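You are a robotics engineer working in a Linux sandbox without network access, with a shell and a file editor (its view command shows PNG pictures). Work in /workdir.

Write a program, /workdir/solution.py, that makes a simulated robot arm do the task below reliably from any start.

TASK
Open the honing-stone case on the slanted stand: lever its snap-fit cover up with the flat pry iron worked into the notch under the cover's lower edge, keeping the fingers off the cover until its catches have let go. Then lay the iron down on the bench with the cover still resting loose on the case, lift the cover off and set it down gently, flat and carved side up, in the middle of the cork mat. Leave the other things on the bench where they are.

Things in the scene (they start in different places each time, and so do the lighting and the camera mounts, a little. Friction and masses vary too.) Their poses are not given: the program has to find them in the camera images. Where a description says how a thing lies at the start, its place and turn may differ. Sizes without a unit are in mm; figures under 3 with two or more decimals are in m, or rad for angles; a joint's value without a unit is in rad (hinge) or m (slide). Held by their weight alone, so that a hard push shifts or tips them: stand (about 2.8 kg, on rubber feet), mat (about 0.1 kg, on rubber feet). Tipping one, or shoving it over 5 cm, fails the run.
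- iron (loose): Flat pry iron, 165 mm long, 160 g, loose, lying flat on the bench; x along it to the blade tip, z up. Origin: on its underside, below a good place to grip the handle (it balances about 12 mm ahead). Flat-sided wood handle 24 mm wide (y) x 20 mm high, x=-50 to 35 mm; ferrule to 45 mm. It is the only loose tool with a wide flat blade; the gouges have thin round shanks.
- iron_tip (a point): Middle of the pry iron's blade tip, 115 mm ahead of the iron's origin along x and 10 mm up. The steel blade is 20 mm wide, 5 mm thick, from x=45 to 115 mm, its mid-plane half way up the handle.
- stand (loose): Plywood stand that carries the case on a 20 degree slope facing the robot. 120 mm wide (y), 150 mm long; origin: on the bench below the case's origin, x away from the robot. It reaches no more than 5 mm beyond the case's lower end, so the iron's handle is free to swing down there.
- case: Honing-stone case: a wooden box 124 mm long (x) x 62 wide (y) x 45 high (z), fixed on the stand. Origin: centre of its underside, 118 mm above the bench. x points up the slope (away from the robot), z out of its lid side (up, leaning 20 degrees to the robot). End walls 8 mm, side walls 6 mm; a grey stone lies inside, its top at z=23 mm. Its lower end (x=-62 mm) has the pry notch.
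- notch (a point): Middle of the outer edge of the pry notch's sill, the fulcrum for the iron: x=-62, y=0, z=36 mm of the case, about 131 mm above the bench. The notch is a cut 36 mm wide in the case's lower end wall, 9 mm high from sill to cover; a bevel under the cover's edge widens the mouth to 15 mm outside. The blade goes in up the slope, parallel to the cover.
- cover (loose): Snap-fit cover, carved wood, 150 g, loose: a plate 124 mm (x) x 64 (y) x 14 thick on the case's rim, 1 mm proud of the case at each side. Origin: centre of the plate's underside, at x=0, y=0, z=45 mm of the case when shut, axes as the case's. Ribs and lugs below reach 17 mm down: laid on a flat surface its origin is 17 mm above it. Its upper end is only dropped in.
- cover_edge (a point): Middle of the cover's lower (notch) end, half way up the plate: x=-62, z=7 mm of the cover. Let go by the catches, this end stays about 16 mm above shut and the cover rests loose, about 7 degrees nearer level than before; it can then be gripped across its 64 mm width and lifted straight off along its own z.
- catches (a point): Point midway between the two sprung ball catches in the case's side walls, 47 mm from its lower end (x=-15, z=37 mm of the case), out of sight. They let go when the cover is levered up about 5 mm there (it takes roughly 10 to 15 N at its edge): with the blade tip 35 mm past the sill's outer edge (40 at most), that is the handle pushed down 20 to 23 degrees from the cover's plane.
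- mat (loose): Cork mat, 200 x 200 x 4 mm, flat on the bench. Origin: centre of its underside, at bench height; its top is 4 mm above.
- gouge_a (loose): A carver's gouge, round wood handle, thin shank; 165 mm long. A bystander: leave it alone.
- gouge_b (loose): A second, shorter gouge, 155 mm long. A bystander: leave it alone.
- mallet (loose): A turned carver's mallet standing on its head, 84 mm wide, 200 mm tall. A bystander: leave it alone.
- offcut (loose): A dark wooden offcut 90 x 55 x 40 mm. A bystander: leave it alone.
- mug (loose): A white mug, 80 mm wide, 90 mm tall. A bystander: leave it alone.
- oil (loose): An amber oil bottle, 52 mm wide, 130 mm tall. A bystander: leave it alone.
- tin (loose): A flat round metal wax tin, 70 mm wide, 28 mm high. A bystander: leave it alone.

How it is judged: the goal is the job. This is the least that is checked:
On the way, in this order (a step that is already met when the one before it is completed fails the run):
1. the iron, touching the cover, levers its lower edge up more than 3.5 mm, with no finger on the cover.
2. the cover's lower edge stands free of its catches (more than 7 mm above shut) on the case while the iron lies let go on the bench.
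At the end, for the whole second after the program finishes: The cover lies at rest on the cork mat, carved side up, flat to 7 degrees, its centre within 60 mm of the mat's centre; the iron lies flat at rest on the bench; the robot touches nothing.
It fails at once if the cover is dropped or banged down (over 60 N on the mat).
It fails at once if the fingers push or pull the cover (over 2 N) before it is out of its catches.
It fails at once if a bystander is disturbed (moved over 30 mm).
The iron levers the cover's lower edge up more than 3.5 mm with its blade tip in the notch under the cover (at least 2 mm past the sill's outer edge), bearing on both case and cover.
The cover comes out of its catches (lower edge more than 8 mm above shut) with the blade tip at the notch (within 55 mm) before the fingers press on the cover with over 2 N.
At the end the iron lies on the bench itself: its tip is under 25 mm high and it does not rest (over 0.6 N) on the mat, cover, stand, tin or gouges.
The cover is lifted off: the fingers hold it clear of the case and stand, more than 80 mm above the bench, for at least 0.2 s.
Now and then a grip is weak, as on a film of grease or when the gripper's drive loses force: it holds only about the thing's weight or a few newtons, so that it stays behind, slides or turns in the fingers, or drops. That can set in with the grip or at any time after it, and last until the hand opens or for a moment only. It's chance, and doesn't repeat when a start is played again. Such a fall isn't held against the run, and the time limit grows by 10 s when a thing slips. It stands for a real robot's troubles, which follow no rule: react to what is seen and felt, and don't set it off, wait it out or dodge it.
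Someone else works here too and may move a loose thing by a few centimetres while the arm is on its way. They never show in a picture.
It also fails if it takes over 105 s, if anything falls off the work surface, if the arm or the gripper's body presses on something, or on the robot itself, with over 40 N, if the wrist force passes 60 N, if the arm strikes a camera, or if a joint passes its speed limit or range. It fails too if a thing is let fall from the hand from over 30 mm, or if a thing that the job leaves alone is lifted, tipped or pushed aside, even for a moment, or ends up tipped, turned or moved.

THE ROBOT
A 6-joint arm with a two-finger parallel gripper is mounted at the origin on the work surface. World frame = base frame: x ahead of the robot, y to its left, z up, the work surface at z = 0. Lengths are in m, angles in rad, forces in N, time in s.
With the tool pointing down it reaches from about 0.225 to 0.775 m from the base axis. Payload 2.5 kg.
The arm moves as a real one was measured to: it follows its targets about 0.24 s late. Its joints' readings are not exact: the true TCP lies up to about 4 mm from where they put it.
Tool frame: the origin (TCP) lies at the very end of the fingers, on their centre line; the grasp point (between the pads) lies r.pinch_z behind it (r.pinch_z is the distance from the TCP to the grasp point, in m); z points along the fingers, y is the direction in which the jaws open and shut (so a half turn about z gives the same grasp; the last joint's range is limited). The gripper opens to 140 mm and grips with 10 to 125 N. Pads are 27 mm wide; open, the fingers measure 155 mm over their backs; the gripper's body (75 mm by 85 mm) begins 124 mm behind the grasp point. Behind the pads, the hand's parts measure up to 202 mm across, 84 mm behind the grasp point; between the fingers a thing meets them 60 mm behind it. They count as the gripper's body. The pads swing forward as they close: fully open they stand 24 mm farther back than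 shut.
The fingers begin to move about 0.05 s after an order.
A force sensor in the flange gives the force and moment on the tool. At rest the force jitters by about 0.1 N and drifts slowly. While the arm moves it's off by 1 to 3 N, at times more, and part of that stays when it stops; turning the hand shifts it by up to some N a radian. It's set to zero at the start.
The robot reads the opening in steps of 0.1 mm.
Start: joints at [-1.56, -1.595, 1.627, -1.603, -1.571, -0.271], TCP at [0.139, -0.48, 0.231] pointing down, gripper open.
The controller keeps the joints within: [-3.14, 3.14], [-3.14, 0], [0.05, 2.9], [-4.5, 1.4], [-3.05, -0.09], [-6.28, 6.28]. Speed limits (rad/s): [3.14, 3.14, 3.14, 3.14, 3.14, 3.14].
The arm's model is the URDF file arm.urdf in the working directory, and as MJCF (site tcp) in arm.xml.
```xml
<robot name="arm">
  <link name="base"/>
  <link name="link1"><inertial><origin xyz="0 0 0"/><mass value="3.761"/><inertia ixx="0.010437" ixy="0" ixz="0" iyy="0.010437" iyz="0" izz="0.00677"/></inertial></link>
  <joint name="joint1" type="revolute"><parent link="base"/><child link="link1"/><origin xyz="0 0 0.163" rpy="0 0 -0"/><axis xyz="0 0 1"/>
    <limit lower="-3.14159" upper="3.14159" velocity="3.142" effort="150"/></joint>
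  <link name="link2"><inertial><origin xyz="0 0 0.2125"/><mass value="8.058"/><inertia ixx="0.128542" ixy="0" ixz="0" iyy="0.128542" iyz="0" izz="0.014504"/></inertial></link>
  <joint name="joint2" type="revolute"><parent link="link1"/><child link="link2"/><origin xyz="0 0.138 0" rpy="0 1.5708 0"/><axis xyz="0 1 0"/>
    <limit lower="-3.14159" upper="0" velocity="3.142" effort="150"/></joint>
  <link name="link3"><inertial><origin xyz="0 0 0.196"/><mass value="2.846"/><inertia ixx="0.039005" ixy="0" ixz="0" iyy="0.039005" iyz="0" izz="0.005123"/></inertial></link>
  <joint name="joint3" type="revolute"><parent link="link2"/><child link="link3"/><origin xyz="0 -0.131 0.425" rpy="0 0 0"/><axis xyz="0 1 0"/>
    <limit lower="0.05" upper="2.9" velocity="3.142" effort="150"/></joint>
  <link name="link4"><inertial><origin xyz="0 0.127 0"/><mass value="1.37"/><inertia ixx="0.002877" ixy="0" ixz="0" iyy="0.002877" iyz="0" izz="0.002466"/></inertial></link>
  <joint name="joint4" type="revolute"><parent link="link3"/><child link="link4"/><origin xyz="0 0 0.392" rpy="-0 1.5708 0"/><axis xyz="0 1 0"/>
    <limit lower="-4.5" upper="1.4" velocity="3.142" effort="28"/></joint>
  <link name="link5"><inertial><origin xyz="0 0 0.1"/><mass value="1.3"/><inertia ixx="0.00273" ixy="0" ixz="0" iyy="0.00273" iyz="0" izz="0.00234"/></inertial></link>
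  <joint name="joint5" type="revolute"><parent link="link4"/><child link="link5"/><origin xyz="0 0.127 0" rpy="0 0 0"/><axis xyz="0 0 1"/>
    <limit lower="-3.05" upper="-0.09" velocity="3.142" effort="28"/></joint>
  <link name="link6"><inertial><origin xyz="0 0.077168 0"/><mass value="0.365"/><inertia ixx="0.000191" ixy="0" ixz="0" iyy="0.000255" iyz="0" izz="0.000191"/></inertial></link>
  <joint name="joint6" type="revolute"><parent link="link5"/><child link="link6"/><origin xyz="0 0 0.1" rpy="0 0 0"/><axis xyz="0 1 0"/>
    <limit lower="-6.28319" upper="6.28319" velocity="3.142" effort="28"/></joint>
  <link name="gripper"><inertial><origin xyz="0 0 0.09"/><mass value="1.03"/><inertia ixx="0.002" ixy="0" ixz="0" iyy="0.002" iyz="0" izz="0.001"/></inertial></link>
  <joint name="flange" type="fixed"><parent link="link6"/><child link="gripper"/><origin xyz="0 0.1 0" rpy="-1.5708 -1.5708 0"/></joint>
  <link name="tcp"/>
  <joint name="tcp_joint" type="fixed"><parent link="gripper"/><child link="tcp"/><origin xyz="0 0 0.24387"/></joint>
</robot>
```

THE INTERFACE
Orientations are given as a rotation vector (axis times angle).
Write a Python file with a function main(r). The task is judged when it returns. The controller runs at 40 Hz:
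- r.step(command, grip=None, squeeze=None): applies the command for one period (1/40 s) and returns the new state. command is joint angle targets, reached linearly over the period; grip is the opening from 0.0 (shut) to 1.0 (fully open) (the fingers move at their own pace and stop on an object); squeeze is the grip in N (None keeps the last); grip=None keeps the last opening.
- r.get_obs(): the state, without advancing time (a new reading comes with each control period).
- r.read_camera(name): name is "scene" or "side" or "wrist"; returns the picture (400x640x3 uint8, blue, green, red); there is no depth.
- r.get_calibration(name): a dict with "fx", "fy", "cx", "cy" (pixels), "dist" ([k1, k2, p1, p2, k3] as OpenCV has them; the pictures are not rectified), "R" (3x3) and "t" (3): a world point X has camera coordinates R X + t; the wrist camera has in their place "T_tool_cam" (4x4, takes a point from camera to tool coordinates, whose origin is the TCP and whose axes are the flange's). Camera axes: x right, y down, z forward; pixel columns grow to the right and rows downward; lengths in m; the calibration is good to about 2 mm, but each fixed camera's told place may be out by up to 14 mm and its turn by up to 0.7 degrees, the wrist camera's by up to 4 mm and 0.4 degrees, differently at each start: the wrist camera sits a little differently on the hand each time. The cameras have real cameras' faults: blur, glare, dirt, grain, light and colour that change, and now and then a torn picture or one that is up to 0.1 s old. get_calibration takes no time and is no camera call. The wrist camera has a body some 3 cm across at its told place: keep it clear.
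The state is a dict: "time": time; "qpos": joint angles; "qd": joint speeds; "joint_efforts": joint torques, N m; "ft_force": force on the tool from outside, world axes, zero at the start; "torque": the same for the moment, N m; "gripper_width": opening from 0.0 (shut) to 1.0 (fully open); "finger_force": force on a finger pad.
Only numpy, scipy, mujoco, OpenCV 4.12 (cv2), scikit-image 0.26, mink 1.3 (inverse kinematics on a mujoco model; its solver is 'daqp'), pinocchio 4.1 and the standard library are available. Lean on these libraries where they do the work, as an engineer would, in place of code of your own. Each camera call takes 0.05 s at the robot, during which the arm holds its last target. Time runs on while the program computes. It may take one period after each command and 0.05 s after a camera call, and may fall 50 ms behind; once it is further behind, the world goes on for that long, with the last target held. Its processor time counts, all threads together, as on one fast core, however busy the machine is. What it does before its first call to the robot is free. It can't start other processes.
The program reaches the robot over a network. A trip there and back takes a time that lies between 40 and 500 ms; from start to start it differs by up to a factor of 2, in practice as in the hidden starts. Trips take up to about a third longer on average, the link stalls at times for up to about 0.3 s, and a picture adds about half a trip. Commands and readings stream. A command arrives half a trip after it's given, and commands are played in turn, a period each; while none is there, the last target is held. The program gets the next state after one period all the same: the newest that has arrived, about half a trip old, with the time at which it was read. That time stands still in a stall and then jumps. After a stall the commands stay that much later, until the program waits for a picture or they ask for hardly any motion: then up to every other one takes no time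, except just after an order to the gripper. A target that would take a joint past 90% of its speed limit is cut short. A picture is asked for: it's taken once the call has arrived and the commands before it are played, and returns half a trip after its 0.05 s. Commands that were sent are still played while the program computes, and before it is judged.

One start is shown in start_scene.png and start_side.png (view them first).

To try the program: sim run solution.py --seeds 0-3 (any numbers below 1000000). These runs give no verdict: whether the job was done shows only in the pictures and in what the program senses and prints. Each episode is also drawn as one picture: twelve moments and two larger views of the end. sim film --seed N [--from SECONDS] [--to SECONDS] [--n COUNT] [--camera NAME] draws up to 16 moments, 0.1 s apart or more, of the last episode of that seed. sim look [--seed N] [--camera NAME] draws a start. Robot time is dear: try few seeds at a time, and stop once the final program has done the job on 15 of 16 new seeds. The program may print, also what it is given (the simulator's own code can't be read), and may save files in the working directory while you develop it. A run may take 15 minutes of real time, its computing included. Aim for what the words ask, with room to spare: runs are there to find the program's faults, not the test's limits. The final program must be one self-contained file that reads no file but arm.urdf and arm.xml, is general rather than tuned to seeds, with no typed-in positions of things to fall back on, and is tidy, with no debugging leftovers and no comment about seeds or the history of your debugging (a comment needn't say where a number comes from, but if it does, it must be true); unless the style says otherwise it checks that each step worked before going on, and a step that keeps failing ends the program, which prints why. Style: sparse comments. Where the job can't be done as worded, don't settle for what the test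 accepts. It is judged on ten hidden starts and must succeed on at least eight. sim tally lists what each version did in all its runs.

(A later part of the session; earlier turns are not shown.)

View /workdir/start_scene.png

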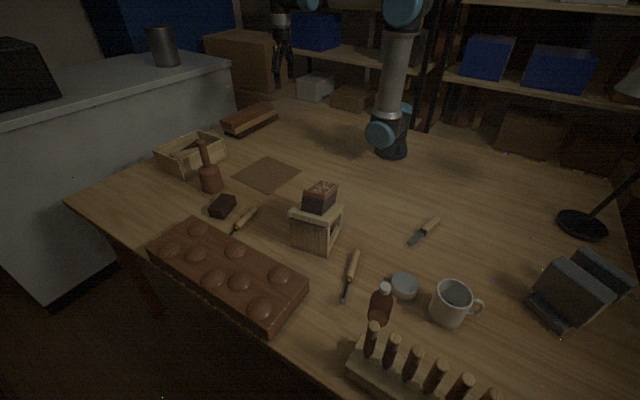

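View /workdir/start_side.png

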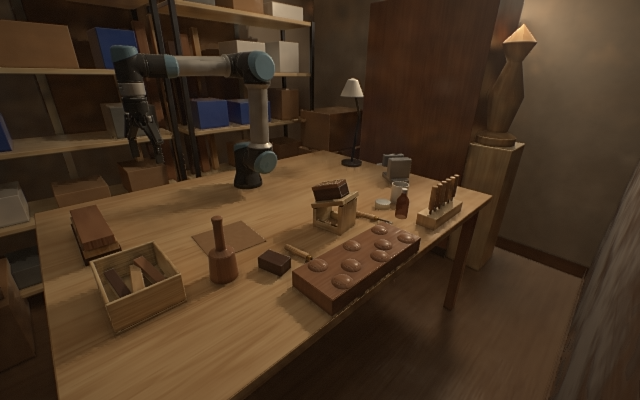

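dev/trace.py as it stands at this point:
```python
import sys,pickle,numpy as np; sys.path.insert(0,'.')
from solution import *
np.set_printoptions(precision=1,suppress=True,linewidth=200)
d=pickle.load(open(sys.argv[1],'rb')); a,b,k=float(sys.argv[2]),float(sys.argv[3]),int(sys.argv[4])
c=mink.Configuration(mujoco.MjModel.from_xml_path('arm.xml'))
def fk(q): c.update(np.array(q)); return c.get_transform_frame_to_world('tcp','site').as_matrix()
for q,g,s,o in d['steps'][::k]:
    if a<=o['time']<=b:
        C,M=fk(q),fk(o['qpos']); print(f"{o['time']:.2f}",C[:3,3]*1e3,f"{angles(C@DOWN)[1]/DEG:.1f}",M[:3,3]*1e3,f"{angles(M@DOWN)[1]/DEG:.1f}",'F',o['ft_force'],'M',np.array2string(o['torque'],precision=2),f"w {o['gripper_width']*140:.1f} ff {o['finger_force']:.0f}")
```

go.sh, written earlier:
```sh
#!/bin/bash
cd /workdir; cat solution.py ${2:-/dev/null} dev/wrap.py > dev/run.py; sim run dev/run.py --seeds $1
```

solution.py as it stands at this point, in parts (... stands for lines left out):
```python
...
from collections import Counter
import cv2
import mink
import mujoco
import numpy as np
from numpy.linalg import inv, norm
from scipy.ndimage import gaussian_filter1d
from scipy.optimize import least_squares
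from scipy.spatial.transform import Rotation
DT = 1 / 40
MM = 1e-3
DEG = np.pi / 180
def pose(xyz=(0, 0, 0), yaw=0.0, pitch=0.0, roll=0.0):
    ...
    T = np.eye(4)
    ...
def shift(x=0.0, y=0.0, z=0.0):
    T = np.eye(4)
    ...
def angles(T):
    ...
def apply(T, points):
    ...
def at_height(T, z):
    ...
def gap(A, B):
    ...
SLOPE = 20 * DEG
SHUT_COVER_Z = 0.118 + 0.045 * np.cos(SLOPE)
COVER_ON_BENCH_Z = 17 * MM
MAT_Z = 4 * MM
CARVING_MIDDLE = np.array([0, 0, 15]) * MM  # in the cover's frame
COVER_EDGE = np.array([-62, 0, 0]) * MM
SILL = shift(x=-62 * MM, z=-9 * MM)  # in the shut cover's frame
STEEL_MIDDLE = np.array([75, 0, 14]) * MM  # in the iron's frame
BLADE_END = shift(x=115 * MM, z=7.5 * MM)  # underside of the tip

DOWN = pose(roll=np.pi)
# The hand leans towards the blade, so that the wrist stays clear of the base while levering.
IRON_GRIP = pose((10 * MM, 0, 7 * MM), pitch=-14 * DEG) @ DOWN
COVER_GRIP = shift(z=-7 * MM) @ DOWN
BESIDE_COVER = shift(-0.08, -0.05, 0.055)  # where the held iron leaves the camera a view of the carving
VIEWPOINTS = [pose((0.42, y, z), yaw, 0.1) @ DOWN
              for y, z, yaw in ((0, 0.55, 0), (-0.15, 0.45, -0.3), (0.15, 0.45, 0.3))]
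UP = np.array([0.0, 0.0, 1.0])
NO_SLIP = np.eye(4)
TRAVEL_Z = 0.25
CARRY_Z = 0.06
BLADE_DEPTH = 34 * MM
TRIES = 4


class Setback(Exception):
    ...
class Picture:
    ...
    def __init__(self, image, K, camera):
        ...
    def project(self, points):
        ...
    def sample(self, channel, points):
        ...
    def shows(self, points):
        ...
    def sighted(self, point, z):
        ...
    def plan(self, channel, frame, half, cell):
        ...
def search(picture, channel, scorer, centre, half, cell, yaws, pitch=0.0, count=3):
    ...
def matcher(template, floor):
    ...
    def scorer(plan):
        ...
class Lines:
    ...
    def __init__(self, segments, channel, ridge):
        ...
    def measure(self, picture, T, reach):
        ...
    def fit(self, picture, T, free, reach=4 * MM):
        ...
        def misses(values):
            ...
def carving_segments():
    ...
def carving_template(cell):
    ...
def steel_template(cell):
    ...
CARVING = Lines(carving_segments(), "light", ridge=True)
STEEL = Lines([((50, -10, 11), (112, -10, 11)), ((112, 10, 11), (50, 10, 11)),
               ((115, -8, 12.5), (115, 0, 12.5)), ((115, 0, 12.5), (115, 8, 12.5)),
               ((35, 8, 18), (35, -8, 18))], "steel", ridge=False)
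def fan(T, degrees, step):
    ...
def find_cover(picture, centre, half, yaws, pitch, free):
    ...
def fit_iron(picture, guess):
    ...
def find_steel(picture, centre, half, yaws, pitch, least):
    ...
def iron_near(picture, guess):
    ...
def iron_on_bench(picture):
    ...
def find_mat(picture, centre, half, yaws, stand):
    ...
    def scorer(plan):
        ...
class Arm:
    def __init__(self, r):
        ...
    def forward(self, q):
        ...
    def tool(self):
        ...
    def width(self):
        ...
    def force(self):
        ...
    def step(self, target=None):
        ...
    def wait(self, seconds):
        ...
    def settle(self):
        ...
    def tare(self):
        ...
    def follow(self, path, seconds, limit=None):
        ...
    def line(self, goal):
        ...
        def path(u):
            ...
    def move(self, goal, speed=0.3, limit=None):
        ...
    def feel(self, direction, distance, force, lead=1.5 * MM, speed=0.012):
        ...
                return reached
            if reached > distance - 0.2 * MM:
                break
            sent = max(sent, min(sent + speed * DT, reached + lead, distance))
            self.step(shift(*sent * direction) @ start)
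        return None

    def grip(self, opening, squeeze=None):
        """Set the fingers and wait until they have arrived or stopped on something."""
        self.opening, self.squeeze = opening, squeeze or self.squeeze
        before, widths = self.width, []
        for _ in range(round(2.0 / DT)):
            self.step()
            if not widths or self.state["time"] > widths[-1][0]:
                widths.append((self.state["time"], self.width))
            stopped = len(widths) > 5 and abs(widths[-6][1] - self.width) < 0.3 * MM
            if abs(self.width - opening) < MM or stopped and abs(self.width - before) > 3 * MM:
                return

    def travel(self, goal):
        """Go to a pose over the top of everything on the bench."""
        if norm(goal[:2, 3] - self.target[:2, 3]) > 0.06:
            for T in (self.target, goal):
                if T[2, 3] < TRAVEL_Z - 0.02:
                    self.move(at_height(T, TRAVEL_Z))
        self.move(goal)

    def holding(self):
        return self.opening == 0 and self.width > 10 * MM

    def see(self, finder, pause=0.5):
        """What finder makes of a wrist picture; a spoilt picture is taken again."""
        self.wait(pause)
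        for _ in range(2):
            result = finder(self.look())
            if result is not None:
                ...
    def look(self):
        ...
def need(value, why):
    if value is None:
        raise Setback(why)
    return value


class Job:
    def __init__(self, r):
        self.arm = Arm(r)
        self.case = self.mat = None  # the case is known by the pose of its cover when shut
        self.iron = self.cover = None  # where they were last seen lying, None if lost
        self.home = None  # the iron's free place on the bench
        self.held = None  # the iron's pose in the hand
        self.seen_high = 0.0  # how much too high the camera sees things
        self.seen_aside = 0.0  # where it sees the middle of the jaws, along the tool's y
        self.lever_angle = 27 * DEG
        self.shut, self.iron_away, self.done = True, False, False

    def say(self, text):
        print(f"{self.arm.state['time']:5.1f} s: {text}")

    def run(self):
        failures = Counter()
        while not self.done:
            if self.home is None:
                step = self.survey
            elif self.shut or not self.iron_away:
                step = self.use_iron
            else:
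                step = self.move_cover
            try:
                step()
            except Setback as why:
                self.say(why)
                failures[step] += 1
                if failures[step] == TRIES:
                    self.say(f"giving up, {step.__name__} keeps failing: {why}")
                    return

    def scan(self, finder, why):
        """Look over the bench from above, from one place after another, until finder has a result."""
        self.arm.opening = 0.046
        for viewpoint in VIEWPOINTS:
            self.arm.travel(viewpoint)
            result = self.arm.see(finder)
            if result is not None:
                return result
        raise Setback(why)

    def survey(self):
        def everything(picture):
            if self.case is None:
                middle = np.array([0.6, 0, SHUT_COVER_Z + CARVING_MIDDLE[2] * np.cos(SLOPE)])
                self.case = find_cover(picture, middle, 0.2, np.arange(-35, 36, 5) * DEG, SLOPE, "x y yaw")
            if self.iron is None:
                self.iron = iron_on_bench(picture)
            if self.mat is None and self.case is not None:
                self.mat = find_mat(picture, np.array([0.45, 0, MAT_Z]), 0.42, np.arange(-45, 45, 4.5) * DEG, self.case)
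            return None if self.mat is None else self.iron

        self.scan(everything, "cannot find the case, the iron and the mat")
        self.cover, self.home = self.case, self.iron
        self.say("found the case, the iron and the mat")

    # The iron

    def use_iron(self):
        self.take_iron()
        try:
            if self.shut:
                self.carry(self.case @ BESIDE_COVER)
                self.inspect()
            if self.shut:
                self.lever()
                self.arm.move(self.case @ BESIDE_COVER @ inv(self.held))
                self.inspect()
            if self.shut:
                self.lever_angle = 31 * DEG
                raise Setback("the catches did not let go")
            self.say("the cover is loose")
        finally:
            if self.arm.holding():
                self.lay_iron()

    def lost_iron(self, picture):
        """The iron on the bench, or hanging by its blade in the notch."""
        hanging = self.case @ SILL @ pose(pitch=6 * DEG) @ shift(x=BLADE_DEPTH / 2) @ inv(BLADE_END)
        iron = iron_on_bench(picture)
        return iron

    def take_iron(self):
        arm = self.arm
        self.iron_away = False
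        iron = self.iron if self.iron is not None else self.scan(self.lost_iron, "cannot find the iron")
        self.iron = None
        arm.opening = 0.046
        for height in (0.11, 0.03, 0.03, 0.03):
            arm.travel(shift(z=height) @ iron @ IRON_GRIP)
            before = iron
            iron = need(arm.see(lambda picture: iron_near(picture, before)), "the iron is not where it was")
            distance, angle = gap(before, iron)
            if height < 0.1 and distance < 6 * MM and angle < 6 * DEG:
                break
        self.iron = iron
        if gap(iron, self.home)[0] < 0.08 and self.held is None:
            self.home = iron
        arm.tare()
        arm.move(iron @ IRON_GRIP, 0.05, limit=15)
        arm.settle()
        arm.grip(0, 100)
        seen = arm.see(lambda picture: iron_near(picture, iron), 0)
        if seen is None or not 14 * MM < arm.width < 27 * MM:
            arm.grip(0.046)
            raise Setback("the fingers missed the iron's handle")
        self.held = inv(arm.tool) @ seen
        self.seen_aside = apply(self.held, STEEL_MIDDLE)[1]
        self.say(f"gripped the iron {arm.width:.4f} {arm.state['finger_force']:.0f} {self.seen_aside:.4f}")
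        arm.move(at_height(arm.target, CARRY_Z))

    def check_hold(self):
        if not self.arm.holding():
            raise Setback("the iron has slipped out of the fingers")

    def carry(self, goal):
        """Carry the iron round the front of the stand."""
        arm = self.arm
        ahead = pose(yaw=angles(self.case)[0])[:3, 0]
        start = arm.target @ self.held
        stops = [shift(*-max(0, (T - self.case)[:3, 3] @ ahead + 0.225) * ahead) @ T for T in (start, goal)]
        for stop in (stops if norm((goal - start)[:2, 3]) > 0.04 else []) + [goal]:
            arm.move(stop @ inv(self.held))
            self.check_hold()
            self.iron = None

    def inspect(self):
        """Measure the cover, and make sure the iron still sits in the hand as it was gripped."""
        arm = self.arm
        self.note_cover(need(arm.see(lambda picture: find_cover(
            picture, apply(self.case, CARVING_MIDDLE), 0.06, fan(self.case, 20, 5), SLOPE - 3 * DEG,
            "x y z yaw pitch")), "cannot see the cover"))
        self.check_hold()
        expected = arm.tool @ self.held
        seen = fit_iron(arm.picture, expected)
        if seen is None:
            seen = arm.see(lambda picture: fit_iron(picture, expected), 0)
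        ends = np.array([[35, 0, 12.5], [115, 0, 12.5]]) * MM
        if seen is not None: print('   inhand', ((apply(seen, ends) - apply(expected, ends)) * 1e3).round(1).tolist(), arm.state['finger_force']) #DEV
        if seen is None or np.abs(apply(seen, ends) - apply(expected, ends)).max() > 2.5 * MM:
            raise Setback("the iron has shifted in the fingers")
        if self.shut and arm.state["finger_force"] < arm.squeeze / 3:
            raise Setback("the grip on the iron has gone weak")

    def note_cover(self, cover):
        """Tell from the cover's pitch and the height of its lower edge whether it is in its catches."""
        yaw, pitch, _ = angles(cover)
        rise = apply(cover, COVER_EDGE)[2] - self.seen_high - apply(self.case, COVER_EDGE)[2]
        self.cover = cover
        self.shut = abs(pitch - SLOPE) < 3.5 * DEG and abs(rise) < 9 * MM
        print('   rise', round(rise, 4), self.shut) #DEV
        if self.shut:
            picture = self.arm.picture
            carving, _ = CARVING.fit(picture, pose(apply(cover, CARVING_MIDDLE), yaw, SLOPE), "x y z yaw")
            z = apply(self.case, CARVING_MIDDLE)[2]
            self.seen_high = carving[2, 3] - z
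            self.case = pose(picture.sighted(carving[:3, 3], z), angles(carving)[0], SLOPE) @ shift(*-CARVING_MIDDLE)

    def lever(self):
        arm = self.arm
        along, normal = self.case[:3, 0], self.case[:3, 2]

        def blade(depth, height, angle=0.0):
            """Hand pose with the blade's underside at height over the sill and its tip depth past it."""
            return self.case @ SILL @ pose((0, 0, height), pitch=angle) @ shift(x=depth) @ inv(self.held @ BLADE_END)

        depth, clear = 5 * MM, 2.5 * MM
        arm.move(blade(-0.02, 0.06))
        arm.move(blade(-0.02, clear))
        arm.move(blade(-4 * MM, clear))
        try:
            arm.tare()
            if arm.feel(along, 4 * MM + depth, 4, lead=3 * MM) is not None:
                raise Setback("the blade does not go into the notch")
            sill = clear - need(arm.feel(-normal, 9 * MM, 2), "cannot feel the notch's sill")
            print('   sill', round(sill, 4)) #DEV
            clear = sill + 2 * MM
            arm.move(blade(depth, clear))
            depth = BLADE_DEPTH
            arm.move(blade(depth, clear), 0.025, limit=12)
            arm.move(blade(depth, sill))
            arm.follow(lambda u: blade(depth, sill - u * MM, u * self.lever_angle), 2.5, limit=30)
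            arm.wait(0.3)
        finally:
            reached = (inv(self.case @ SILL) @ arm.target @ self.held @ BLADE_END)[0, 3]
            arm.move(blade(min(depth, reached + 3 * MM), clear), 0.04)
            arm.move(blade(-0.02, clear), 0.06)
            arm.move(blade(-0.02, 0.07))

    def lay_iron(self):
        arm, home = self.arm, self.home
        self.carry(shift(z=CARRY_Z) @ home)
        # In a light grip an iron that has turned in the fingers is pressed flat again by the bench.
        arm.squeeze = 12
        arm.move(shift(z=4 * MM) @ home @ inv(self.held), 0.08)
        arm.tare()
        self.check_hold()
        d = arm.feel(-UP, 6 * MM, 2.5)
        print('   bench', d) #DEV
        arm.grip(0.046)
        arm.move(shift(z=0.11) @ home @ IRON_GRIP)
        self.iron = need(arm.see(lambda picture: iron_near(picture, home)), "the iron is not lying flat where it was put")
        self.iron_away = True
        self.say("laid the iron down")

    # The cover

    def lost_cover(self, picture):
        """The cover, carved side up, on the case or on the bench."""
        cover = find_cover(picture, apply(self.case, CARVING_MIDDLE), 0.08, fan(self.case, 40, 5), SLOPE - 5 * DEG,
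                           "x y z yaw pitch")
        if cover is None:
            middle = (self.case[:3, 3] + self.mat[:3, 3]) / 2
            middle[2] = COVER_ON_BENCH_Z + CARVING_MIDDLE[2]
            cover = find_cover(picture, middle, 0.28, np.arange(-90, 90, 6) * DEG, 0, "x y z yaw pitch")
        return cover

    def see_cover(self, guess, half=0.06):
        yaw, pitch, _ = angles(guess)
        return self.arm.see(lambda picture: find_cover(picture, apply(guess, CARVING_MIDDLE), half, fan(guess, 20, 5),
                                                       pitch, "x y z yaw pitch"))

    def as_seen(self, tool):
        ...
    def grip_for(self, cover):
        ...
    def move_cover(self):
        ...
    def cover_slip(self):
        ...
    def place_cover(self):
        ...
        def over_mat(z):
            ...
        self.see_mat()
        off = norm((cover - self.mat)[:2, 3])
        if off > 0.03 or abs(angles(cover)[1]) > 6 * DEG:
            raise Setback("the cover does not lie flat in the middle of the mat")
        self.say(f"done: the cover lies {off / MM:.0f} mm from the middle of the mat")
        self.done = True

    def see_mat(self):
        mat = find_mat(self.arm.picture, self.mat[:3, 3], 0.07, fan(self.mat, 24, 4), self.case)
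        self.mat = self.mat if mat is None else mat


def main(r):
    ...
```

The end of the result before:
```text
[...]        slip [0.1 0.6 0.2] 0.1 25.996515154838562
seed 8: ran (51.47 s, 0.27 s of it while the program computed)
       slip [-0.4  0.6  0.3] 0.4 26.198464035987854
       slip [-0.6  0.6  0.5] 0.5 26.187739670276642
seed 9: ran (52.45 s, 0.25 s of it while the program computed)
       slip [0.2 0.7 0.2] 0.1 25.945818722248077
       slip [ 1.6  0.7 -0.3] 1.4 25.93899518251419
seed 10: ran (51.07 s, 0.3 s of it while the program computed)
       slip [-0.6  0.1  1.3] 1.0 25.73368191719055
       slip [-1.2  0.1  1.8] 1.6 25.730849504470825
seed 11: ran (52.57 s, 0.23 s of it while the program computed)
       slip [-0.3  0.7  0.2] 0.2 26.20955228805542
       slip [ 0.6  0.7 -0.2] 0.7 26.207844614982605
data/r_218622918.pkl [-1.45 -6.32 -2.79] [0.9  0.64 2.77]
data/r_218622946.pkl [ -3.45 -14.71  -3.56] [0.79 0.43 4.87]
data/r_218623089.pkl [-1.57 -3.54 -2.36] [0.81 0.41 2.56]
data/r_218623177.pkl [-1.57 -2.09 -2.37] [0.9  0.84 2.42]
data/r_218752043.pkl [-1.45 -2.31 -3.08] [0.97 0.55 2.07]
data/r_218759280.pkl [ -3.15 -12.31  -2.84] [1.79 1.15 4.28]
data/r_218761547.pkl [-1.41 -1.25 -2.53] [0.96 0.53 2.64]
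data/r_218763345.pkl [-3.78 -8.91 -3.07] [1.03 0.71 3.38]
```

```bash
cd /workdir && cat > dev/dips.py <<'E'
import sys,glob,pickle,numpy as np
for f in sorted(glob.glob(sys.argv[1])):
    S=pickle.load(open(f,'rb'))['steps']; run=0; out=[]
    for i,(q,g,s,o) in enumerate(S):
        run=run+1 if g==0 and S[i-1][2]==s else 0
        if run>28 and (o['finger_force']<.75*s): out.append((round(o['time'],2),s,round(o['finger_force']),round(o['gripper_width']*140,1)))
    print(f,len(out),out[:1],out[-1:], min([o[2] for o in out],default=''))
E
python3 dev/dips.py 'data/r_*.pkl';  python3 dev/trace.py data/r_218623089.pkl 40 42.5 3
```

```text
data/r_217856954.pkl 0 [] [] 
data/r_217890828.pkl 0 [] [] 
data/r_218390441.pkl 0 [] [] 
data/r_218390836.pkl 0 [] [] 
data/r_218391208.pkl 0 [] [] 
data/r_218391316.pkl 0 [] [] 
data/r_218622918.pkl 11 [(38.45, 22, 14, 63.3)] [(38.7, 22, 10, 63.4)] 10
data/r_218622946.pkl 0 [] [] 
data/r_218623089.pkl 2 [(40.64, 22, 13, 63.3)] [(40.67, 22, 11, 63.4)] 11
data/r_218623177.pkl 0 [] [] 
data/r_218752043.pkl 0 [] [] 
data/r_218759280.pkl 0 [] [] 
data/r_218761547.pkl 0 [] [] 
data/r_218763345.pkl 0 [] [] 
40.19 [659.9  24.6 204.6] 13.6 [659.8  24.6 204.3] 13.6 F [-3.  -2.4 -2.4] M [-0.14  0.75  0.11] w 62.8 ff 26
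40.27 [658.9  25.5 204.7] 13.5 [659.8  24.6 204.4] 13.6 F [-3.1 -2.8 -2.6] M [-0.14  0.76  0.12] w 62.8 ff 26
40.34 [655.2  29.1 204.9] 13.2 [659.8  24.6 204.4] 13.6 F [-3.2 -2.8 -2.7] M [-0.15  0.77  0.12] w 62.8 ff 26
40.42 [647.6  36.3 205.3] 12.5 [659.8  24.6 204.4] 13.6 F [-3.  -2.8 -2.3] M [-0.15  0.74  0.12] w 62.8 ff 26
40.49 [636.1  47.3 206. ] 11.4 [659.3  25.  204.4] 13.6 F [-2.9 -3.  -2.6] M [-0.19  0.73  0.12] w 62.8 ff 26
40.57 [621.1  61.5 206.9] 10.0 [657.9  26.3 204.4] 13.4 F [-2.6 -3.3 -1.8] M [-0.26  0.65  0.09] w 62.8 ff 26
40.64 [603.7  78.1 207.9] 8.3 [654.5  29.6 204.6] 13.1 F [-1.8 -2.5 -2. ] M [-0.27  0.59  0.08] w 63.3 ff 13
40.72 [585.   95.8 209. ] 6.5 [648.2  35.6 204.8] 12.5 F [-1.5 -4.5 -1.9] M [-0.31  0.62  0.1 ] w 62.5 ff 31
40.79 [566.6 113.3 210.1] 4.7 [639.   44.6 205.4] 11.6 F [-1.8 -4.  -1.7] M [-0.31  0.57  0.09] w 62.5 ff 31
40.87 [549.9 129.3 211. ] 3.1 [626.8  56.6 206.1] 10.4 F [-1.6 -4.9 -1.5] M [-0.32  0.54  0.1 ] w 62.5 ff 31
40.95 [536.  142.5 211.9] 1.8 [610.4  72.7 207.1] 8.9 F [-1.1 -4.1 -1.4] M [-0.34  0.47  0.13] w 62.5 ff 31
41.01 [525.8 152.2 212.5] 0.9 [597.8  85.1 207.8] 7.6 F [-1.3 -5.2 -2.1] M [-0.32  0.43  0.14] w 62.5 ff 31
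41.09 [519.5 158.2 212.8] 0.3 [579.3 103.1 208.9] 5.8 F [-4.1 -2.7 -1.3] M [-0.27  0.39  0.17] w 62.5 ff 31
41.17 [516.8 160.7 213. ] 0.0 [563.4 118.5 209.9] 4.3 F [-1.4 -2.7 -2.7] M [-0.21  0.34  0.16] w 62.5 ff 31
41.25 [516.4 161.1 213. ] -0.0 [547.7 133.2 210.9] 2.8 F [-1.8 -4.1 -2.8] M [-0.16  0.3   0.18] w 62.5 ff 31
41.32 [516.4 161.1 213. ] -0.0 [537.6 142.5 211.5] 1.9 F [-2.3 -4.4 -0.9] M [-0.17  0.26  0.18] w 62.5 ff 31
41.39 [516.4 161.1 213. ] -0.0 [529.2 150.2 212.1] 1.1 F [-1.7 -3.3 -1. ] M [-0.17  0.24  0.2 ] w 62.5 ff 31
41.47 [516.4 161.1 213. ] -0.0 [523.7 155.  212.4] 0.6 F [-1.1 -3.4 -1.7] M [-0.18  0.17  0.2 ] w 62.5 ff 31
41.54 [516.4 161.1 213. ] -0.0 [520.4 157.8 212.6] 0.3 F [-1.5 -4.9 -1.4] M [-0.24  0.11  0.2 ] w 62.5 ff 31
41.62 [516.4 161.1 213. ] -0.0 [518.5 159.3 212.7] 0.2 F [-1.5 -4.7 -1.4] M [-0.25  0.08  0.19] w 62.5 ff 31
41.69 [516.4 161.1 213. ] -0.0 [517.5 160.2 212.8] 0.1 F [-1.1 -4.7 -1.7] M [-0.27  0.09  0.2 ] w 62.5 ff 31
41.99 [516.4 161.2 213. ] 0.0 [516.4 161.1 212.8] -0.0 F [-1.2 -4.8 -1.5] M [-0.29  0.06  0.2 ] w 62.5 ff 31
42.07 [515.8 162.8 213. ] 0.0 [516.3 161.1 212.8] -0.0 F [-1.  -4.6 -1.6] M [-0.28  0.06  0.2 ] w 62.5 ff 31
42.14 [513.8 169.1 213. ] 0.0 [516.3 161.1 212.9] -0.0 F [-1.2 -4.7 -1.4] M [-0.28  0.07  0.2 ] w 62.5 ff 31
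42.22 [509.7 181.5 213. ] 0.0 [516.3 161.2 212.9] -0.0 F [-1.  -5.1 -1.4] M [-0.32  0.06  0.2 ] w 62.5 ff 31
42.29 [503.7 199.8 213. ] 0.0 [516.1 161.8 212.8] -0.0 F [-1.4 -5.3 -1.7] M [-0.37  0.04  0.21] w 62.5 ff 31
42.38 [496.2 222.9 213. ] 0.0 [515.2 164.5 212.8] -0.0 F [-0.7 -6.1 -2.1] M [-0.44  0.03  0.21] w 62.5 ff 31
42.44 [487.7 248.7 213. ] 0.0 [513.6 169.7 212.8] -0.0 F [-1.1 -6.  -2.4] M [-0.49  0.02  0.19] w 62.5 ff 31
```

```bash
cd /workdir && python3 - <<'E'
s=open('solution.py').read()
def rep(a,b,n=1):
    global s
    assert s.count(a)>=1,a
    s=s.replace(a,b)
rep("COVER_GRIP = shift(z=-7 * MM)","COVER_GRIP = shift(z=-9 * MM)")
rep("NO_SLIP = np.eye(4)\n","")
a=s.index("    def grip(self"); b=s.index("    def travel(self")
s=s[:a]+'''    def release(self, opening):
        self.opening = opening
        for _ in range(round(1.5 / DT)):
            self.step()
            if self.width > opening - 2 * MM:
                return

    def grip(self, width, squeeze):
        """Close gently on something of this width; returns whether the fingers found it."""
        self.squeeze = squeeze
        for self.opening in np.arange(width + 12 * MM, width - 10 * MM, -0.06 * DT):
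            self.step()
        self.opening = 0
        for _ in range(round(1.2 / DT)):
            self.step()
            if self.firm() or not self.holding():
                break
        self.wait(0.1)
        return -9 * MM < self.width - width < 4 * MM

    def holding(self):
        return self.opening == 0 and self.width > 10 * MM

    def firm(self):
        return self.state["finger_force"] > 0.65 * self.squeeze

'''+s[b:]
rep('''    def holding(self):
        return self.opening == 0 and self.width > 10 * MM

    def see(''','''    def see(''')
rep('''        arm.grip(0, 100)
        seen = arm.see(lambda picture: iron_near(picture, iron), 0)
        if seen is None or not 14 * MM < arm.width < 27 * MM:
            arm.grip(0.046)
''','''        seen = arm.see(lambda picture: iron_near(picture, iron), 0) if arm.grip(24 * MM, 100) else None
        if seen is None:
            arm.release(0.046)
''')
rep('if self.shut and arm.state["finger_force"] < arm.squeeze / 3:','if self.shut and not arm.firm():')
a=s.index("        depth, clear = 5 * MM"); b=s.index("    # The cover\n")
s=s[:a]+'''        depth, clear, angle = 5 * MM, 2.5 * MM, 0.0
        arm.move(blade(-0.02, 0.06))
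        arm.move(blade(-0.02, clear))
        arm.move(blade(-4 * MM, clear))
        try:
            arm.tare()
            if arm.feel(along, 4 * MM + depth, 4, lead=3 * MM) is not None:
                raise Setback("the blade does not go into the notch")
            sill = clear - need(arm.feel(-normal, 8 * MM, 2), "cannot feel the notch's sill")
            print('   sill', round(sill, 4)) #DEV
            clear = sill + 2 * MM
            arm.move(blade(depth, clear))
            if not arm.firm():
                raise Setback("the grip on the iron has gone weak")
            arm.move(blade(BLADE_DEPTH, clear), 0.025, limit=12)
            arm.move(blade(BLADE_DEPTH, sill))
            arm.follow(lambda u: blade(BLADE_DEPTH, sill - 0.5 * u * MM, u * self.lever_angle), 2.5, limit=30)
            arm.wait(0.3)
        finally:
            tip = inv(self.case @ SILL) @ arm.target @ self.held @ BLADE_END
            angle = angles(tip)[1]
            depth = tip[0, 3] / np.cos(angle)
            height = tip[2, 3] - depth * np.sin(angle)
            arm.follow(lambda u: blade(depth, height + u * (clear - height), (1 - u) * angle), 0.2 + 2 * abs(angle))
            arm.move(blade(-0.02, clear), 0.06)
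            arm.move(blade(-0.02, 0.07))

    def lay_iron(self):
        arm, home = self.arm, self.home
        # In a light grip an iron that has turned in the fingers is pressed flat again by the bench.
        arm.squeeze = 20
        self.carry(shift(z=CARRY_Z) @ home)
        arm.move(shift(z=4 * MM) @ home @ inv(self.held), 0.07)
        arm.tare()
        self.check_hold()
        d = arm.feel(-UP, 6 * MM, 2.5)
        print('   bench', d) #DEV
        arm.release(0.046)
        arm.move(shift(z=0.11) @ home @ IRON_GRIP)
        self.iron = need(arm.see(lambda picture: iron_near(picture, home)), "the iron is not lying flat where it was put")
        self.iron_away = True
        self.say("laid the iron down")

'''.replace("depth, clear, angle = 5 * MM, 2.5 * MM, 0.0","depth, clear = 5 * MM, 2.5 * MM")+s[b:]
a=s.index("    def see_cover("); b=s.index("    def see_mat(")
s=s[:a]+'''    def see_cover(self, guess, half=0.06, pause=0.5):
        def finder(picture):
            for tilt in (0, -20, 20, -40, 40):
                cover = find_cover(picture, apply(guess, CARVING_MIDDLE), half, fan(guess, 20, 5),
                                   angles(guess)[1] + tilt * DEG, "x y z yaw pitch")
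                if cover is not None:
                    return cover
            return None

        return self.arm.see(finder, pause)

    def cover_in_hand(self):
        """How the camera sees a properly gripped cover, in the tool frame."""
        return shift(y=self.seen_aside) @ inv(COVER_GRIP) @ shift(z=self.seen_high)

    def move_cover(self):
        self.take_cover()
        self.place_cover()
        self.check_result()

    def take_cover(self):
        arm = self.arm
        cover = self.cover if self.cover is not None else self.scan(self.lost_cover, "cannot find the cover's carved side")
        self.cover = None
        arm.opening = 0.096
        for _ in range(3):
            before = cover
            arm.travel(before @ inv(self.cover_in_hand()) @ shift(z=-0.05))
            cover = need(self.see_cover(before), "the cover is not where it was")
            if gap(before, cover)[0] < 10 * MM:
                break
        self.note_cover(cover)
        if self.shut:
            raise Setback("the cover is in its catches")
        grip = cover @ inv(self.cover_in_hand())
        try:
            arm.tare()
            arm.move(grip, 0.06, limit=15)
            arm.settle()
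            if not arm.grip(64 * MM, 22):
                raise Setback("the fingers missed the cover's sides")
            self.say(f"gripped the cover {arm.width:.4f} {arm.state['finger_force']:.0f} {arm.force.round(1)}")
            arm.move(grip @ shift(z=-0.045), 0.05, limit=30)
            slip = self.cover_slip()
            if norm(slip[:3, 3]) > 6 * MM or not arm.firm():
                arm.move(grip @ slip, 0.04, limit=10)
                arm.settle()
                raise Setback("the grip on the cover has gone weak")
        except Setback:
            if not arm.holding():
                arm.move(grip @ shift(z=-0.05))
            arm.release(0.096)
            arm.move(grip @ shift(z=-0.05))
            raise
        self.cover = None

    def cover_slip(self):
        """The change of hand pose that makes up for the cover's slip in the fingers."""
        arm = self.arm
        seen = self.see_cover(arm.target @ self.cover_in_hand(), 0.03)
        if not arm.holding():
            raise Setback("the cover has slipped out of the fingers")
        if seen is None:
            return np.eye(4)
        slip = self.cover_in_hand() @ inv(seen) @ arm.tool
        print('   slip', (slip[:3, 3] * 1e3).round(1), round(gap(slip, np.eye(4))[1] / DEG, 1), arm.state['finger_force']) #DEV
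        return slip if gap(slip, np.eye(4))[1] > 3 * DEG else shift(*slip[:3, 3])

    def on_mat(self, height=0.0):
        """The cover's pose at a height over its place in the middle of the mat."""
        x, y = self.mat[:2, 3]
        return pose((x, y, MAT_Z + COVER_ON_BENCH_Z + height), np.arctan2(y, x))

    def place_cover(self):
        arm = self.arm
        if norm((arm.target - self.mat)[:2, 3]) > 0.12:
            # From here the mat shows beside the held cover.
            aside = np.sign(self.mat[1, 3] - self.case[1, 3]) * 0.18
            over = self.on_mat(0.2) @ COVER_GRIP
            if arm.target[2, 3] < 0.18:
                arm.move(at_height(arm.target, over[2, 3]))
            arm.move(over @ shift(-0.06, aside, 0))
            arm.see(self.note_mat)
            if not arm.holding():
                raise Setback("the cover has slipped out of the fingers")
            arm.move(self.on_mat(0.2) @ COVER_GRIP)
        arm.move(self.on_mat(0.035) @ COVER_GRIP)
        slip = self.cover_slip()
        arm.move(self.on_mat(6 * MM) @ COVER_GRIP @ slip, 0.04)
        arm.tare()
        d = arm.feel(-UP, 12 * MM, 2)
        print('   matfeel', d) #DEV
        arm.release(0.086)
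        arm.move(shift(z=0.06) @ arm.target)

    def check_result(self):
        self.arm.move(self.on_mat(0.23) @ COVER_GRIP @ shift(x=-0.05))
        self.cover = need(self.see_cover(self.on_mat(), 0.08), "the cover is not lying where it was put")
        self.note_mat(self.arm.picture)
        off = norm((self.cover - self.mat)[:2, 3])
        if off > 0.03 or abs(angles(self.cover)[1]) > 6 * DEG:
            raise Setback("the cover does not lie flat in the middle of the mat")
        self.say(f"done: the cover lies {off / MM:.0f} mm from the middle of the mat")
        self.done = True

    def note_mat(self, picture):
        mat = find_mat(picture, self.mat[:3, 3], 0.07, fan(self.mat, 24, 4), self.case)
        if mat is not None:
            self.mat = mat
        return mat


def main(r):
    cv2.setNumThreads(1)
    Job(r).run()
'''
open('solution.py','w').write(s)
E
cat > dev/fault.py <<'E'

# dev only: slacken or open the fingers at a chosen moment, until the program opens the hand
_F = dict(on=None, n=None, used=False)
_step = Arm.step
def _faulty(self, target=None):
    if _F['n'] is not None:
        _F['n'] -= 1
        if _F['n'] <= 0: _F['n'] = None; _F['on'] = WIDTH; _F['t']=self.state['time']; print('FAULT at', self.state['time'])
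    if self.opening > 0 or (_F['on'] and self.state['time'] > _F['t'] + LAST): _F['on'] = None
    keep = self.opening
    if _F['on']: self.opening = _F['on']
    _step(self, target); self.opening = keep
Arm.step = _faulty
_orig = getattr(Job, WHERE)
def _trig(self, *a):
    if not _F['used']: _F['used'] = True; _F['n'] = int(DELAY / DT)
    return _orig(self, *a)
setattr(Job, WHERE, _trig)
E
cat > dev/fgo.sh <<'E'
#!/bin/bash
# seed where delay width last
cd /workdir; f=dev/f_$1.py; (cat solution.py; echo "WHERE,DELAY,WIDTH,LAST='$2',$3,$4,$5"; cat dev/fault.py dev/wrap.py) > $f; sim run $f --seeds $1 > data/f_$1.txt
E
chmod +x dev/fgo.sh; python3 -c "import solution"
dev/fgo.sh 20 lever 7.0 0.0239 6 & dev/fgo.sh 21 inspect 0.1 0.03 0.5 & dev/fgo.sh 22 place_cover 1.0 0.068 0.5 & wait; grep -hv '^       ' data/f_2[0-2].txt
```

```text
seed 20: ran (88.62 s, 0.51 s of it while the program computed)
  peaks (forces smoothed over 0.04 s; joint_speed as a share of its limit): {'wrist_N': 9.08, 'joint_speed': 0.38}; upsets: ['iron was moved 26 mm at 4.8 s']
  printed:
    log data/r_219042111.pkl
      2.8 s: found the case, the iron and the mat
      9.7 s: gripped the iron 0.0184 98 0.0008
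    FAULT at 20.5
     34.6 s: laid the iron down
     34.6 s: the catches did not let go
     39.0 s: gripped the iron 0.0232 15 0.0007
     40.2 s: the iron has slipped out of the fingers
     46.7 s: gripped the iron 0.0184 98 0.0008
     64.2 s: the cover is loose
     71.2 s: laid the iron down
     76.5 s: gripped the cover 0.0630 23 [-0.6 -2.5  1.7]
     87.2 s: done: the cover lies 1 mm from the middle of the mat
seed 20 drawn, picture: /workdir/pics/film_20_20.png
1 run
seed 21: stopped at 19.83 s: the force at the wrist passed 60 N (19.83 s, 0.37 s of it while the program computed)
  peaks (forces smoothed over 0.04 s; joint_speed as a share of its limit): {'wrist_N': 73.64, 'joint_speed': 0.53}
  printed:
    log data/r_219042141.pkl
      2.9 s: found the case, the iron and the mat
      9.8 s: gripped the iron 0.0184 98 0.0011
    FAULT at 13.0667
     15.1 s: the iron has slipped out of the fingers
seed 21 drawn, picture: /workdir/pics/film_21_21.png
1 run
seed 22: ran (67.67 s, 0.89 s of it while the program computed)
  peaks (forces smoothed over 0.04 s; joint_speed as a share of its limit): {'wrist_N': 13.71, 'joint_speed': 0.58}
  printed:
    log data/r_219042407.pkl
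      2.8 s: found the case, the iron and the mat
      9.9 s: gripped the iron 0.0184 98 0.0010
     27.6 s: the cover is loose
     34.7 s: laid the iron down
     39.9 s: gripped the cover 0.0629 24 [-0.7 -0.4  0.4]
    FAULT at 42.5333
     46.3 s: the cover has slipped out of the fingers
     54.9 s: gripped the cover 0.0630 22 [-0.9  0.9  3.4]
     66.2 s: done: the cover lies 5 mm from the middle of the mat
seed 22 drawn, picture: /workdir/pics/film_22_22.png
1 run
```

```bash
cd /workdir && tail -32 data/f_21.txt; python3 dev/trace.py data/r_219042141.pkl 17.5 20 4; ls data/r_219042141.pkl; sim film --seed 21 --from 12.8 --to 19.8 --n 12 --camera side
```

View /workdir/pics/film_21_21.png

```text
seed 21: stopped at 19.83 s: the force at the wrist passed 60 N (19.83 s, 0.37 s of it while the program computed)
  peaks (forces smoothed over 0.04 s; joint_speed as a share of its limit): {'wrist_N': 73.64, 'joint_speed': 0.53}
  printed:
    log data/r_219042141.pkl
       cover 0.55 1.0 [ 0.632  -0.0368  0.1744] [-10.3  20.    0. ]
       steel [0.89, 0.65, 0.63, 0.62]
       way [1.31 0.14]
       fit [1. 1. 1. 1. 0.] [ 0.4114 -0.3551  0.    ] [-3.5 -0.   0. ]
       mat [(0.163, [0.467, 0.35], 5), (0.08, [0.692, -0.083], -9), (0.076, [0.398, 0.144], 0)]
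      2.9 s: found the case, the iron and the mat
       steel [0.89, 0.57, 0.54, 0.36]
       fit [1. 1. 1. 1. 1.] [ 0.4133 -0.3534  0.    ] [-2.2 -0.   0. ]
       steel [0.88, 0.52, 0.52, 0.35]
       fit [1. 1. 1. 1. 1.] [ 0.4134 -0.353   0.    ] [-2.1 -0.   0. ]
       steel [0.87, 0.53, 0.42, 0.35]
       fit [1. 1. 1. 1. 1.] [ 0.4133 -0.3543  0.    ] [-2.1 -0.   0. ]
      9.8 s: gripped the iron 0.0184 98 0.0011
    FAULT at 13.0667
       cover 0.5 1.0 [ 0.6321 -0.0342  0.175 ] [-10.1  19.4   0. ]
       rise 0.0012 True
       fit [0.2  0.9  0.67 0.   0.67] [ 0.5363 -0.0662  0.1846] [-10.8  20.    0. ]
       fit [0.1  0.9  0.33 0.   0.  ] [ 0.5341 -0.0678  0.1846] [-10.6  20.    0. ]
       fit [0.1  0.9  1.   0.   0.33] [ 0.5354 -0.0682  0.1846] [-10.4  20.    0. ]
     15.1 s: the iron has slipped out of the fingers
       steel [0.87, 0.65, 0.63, 0.6]
       way [ 0.96 -0.12]
       fit [1. 1. 1. 1. 1.] [ 0.5388 -0.0476  0.    ] [-75.2  -0.    0. ]
seed 21 drawn, picture: /workdir/pics/film_21_21.png
1 run
picture: /workdir/pics/part_0_21.png
Traceback (most recent call last):
  File "/workdir/dev/trace.py", line 4, in <module>
    d=pickle.load(open(sys.argv[1],'rb')); a,b,k=float(sys.argv[2]),float(sys.argv[3]),int(sys.argv[4])
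                  ~~~~^^^^^^^^^^^^^^^^^^
FileNotFoundError: [Errno 2] No such file or directory: 'data/r_219042141.pkl'
ls: cannot access 'data/r_219042141.pkl': No such file or directory
```

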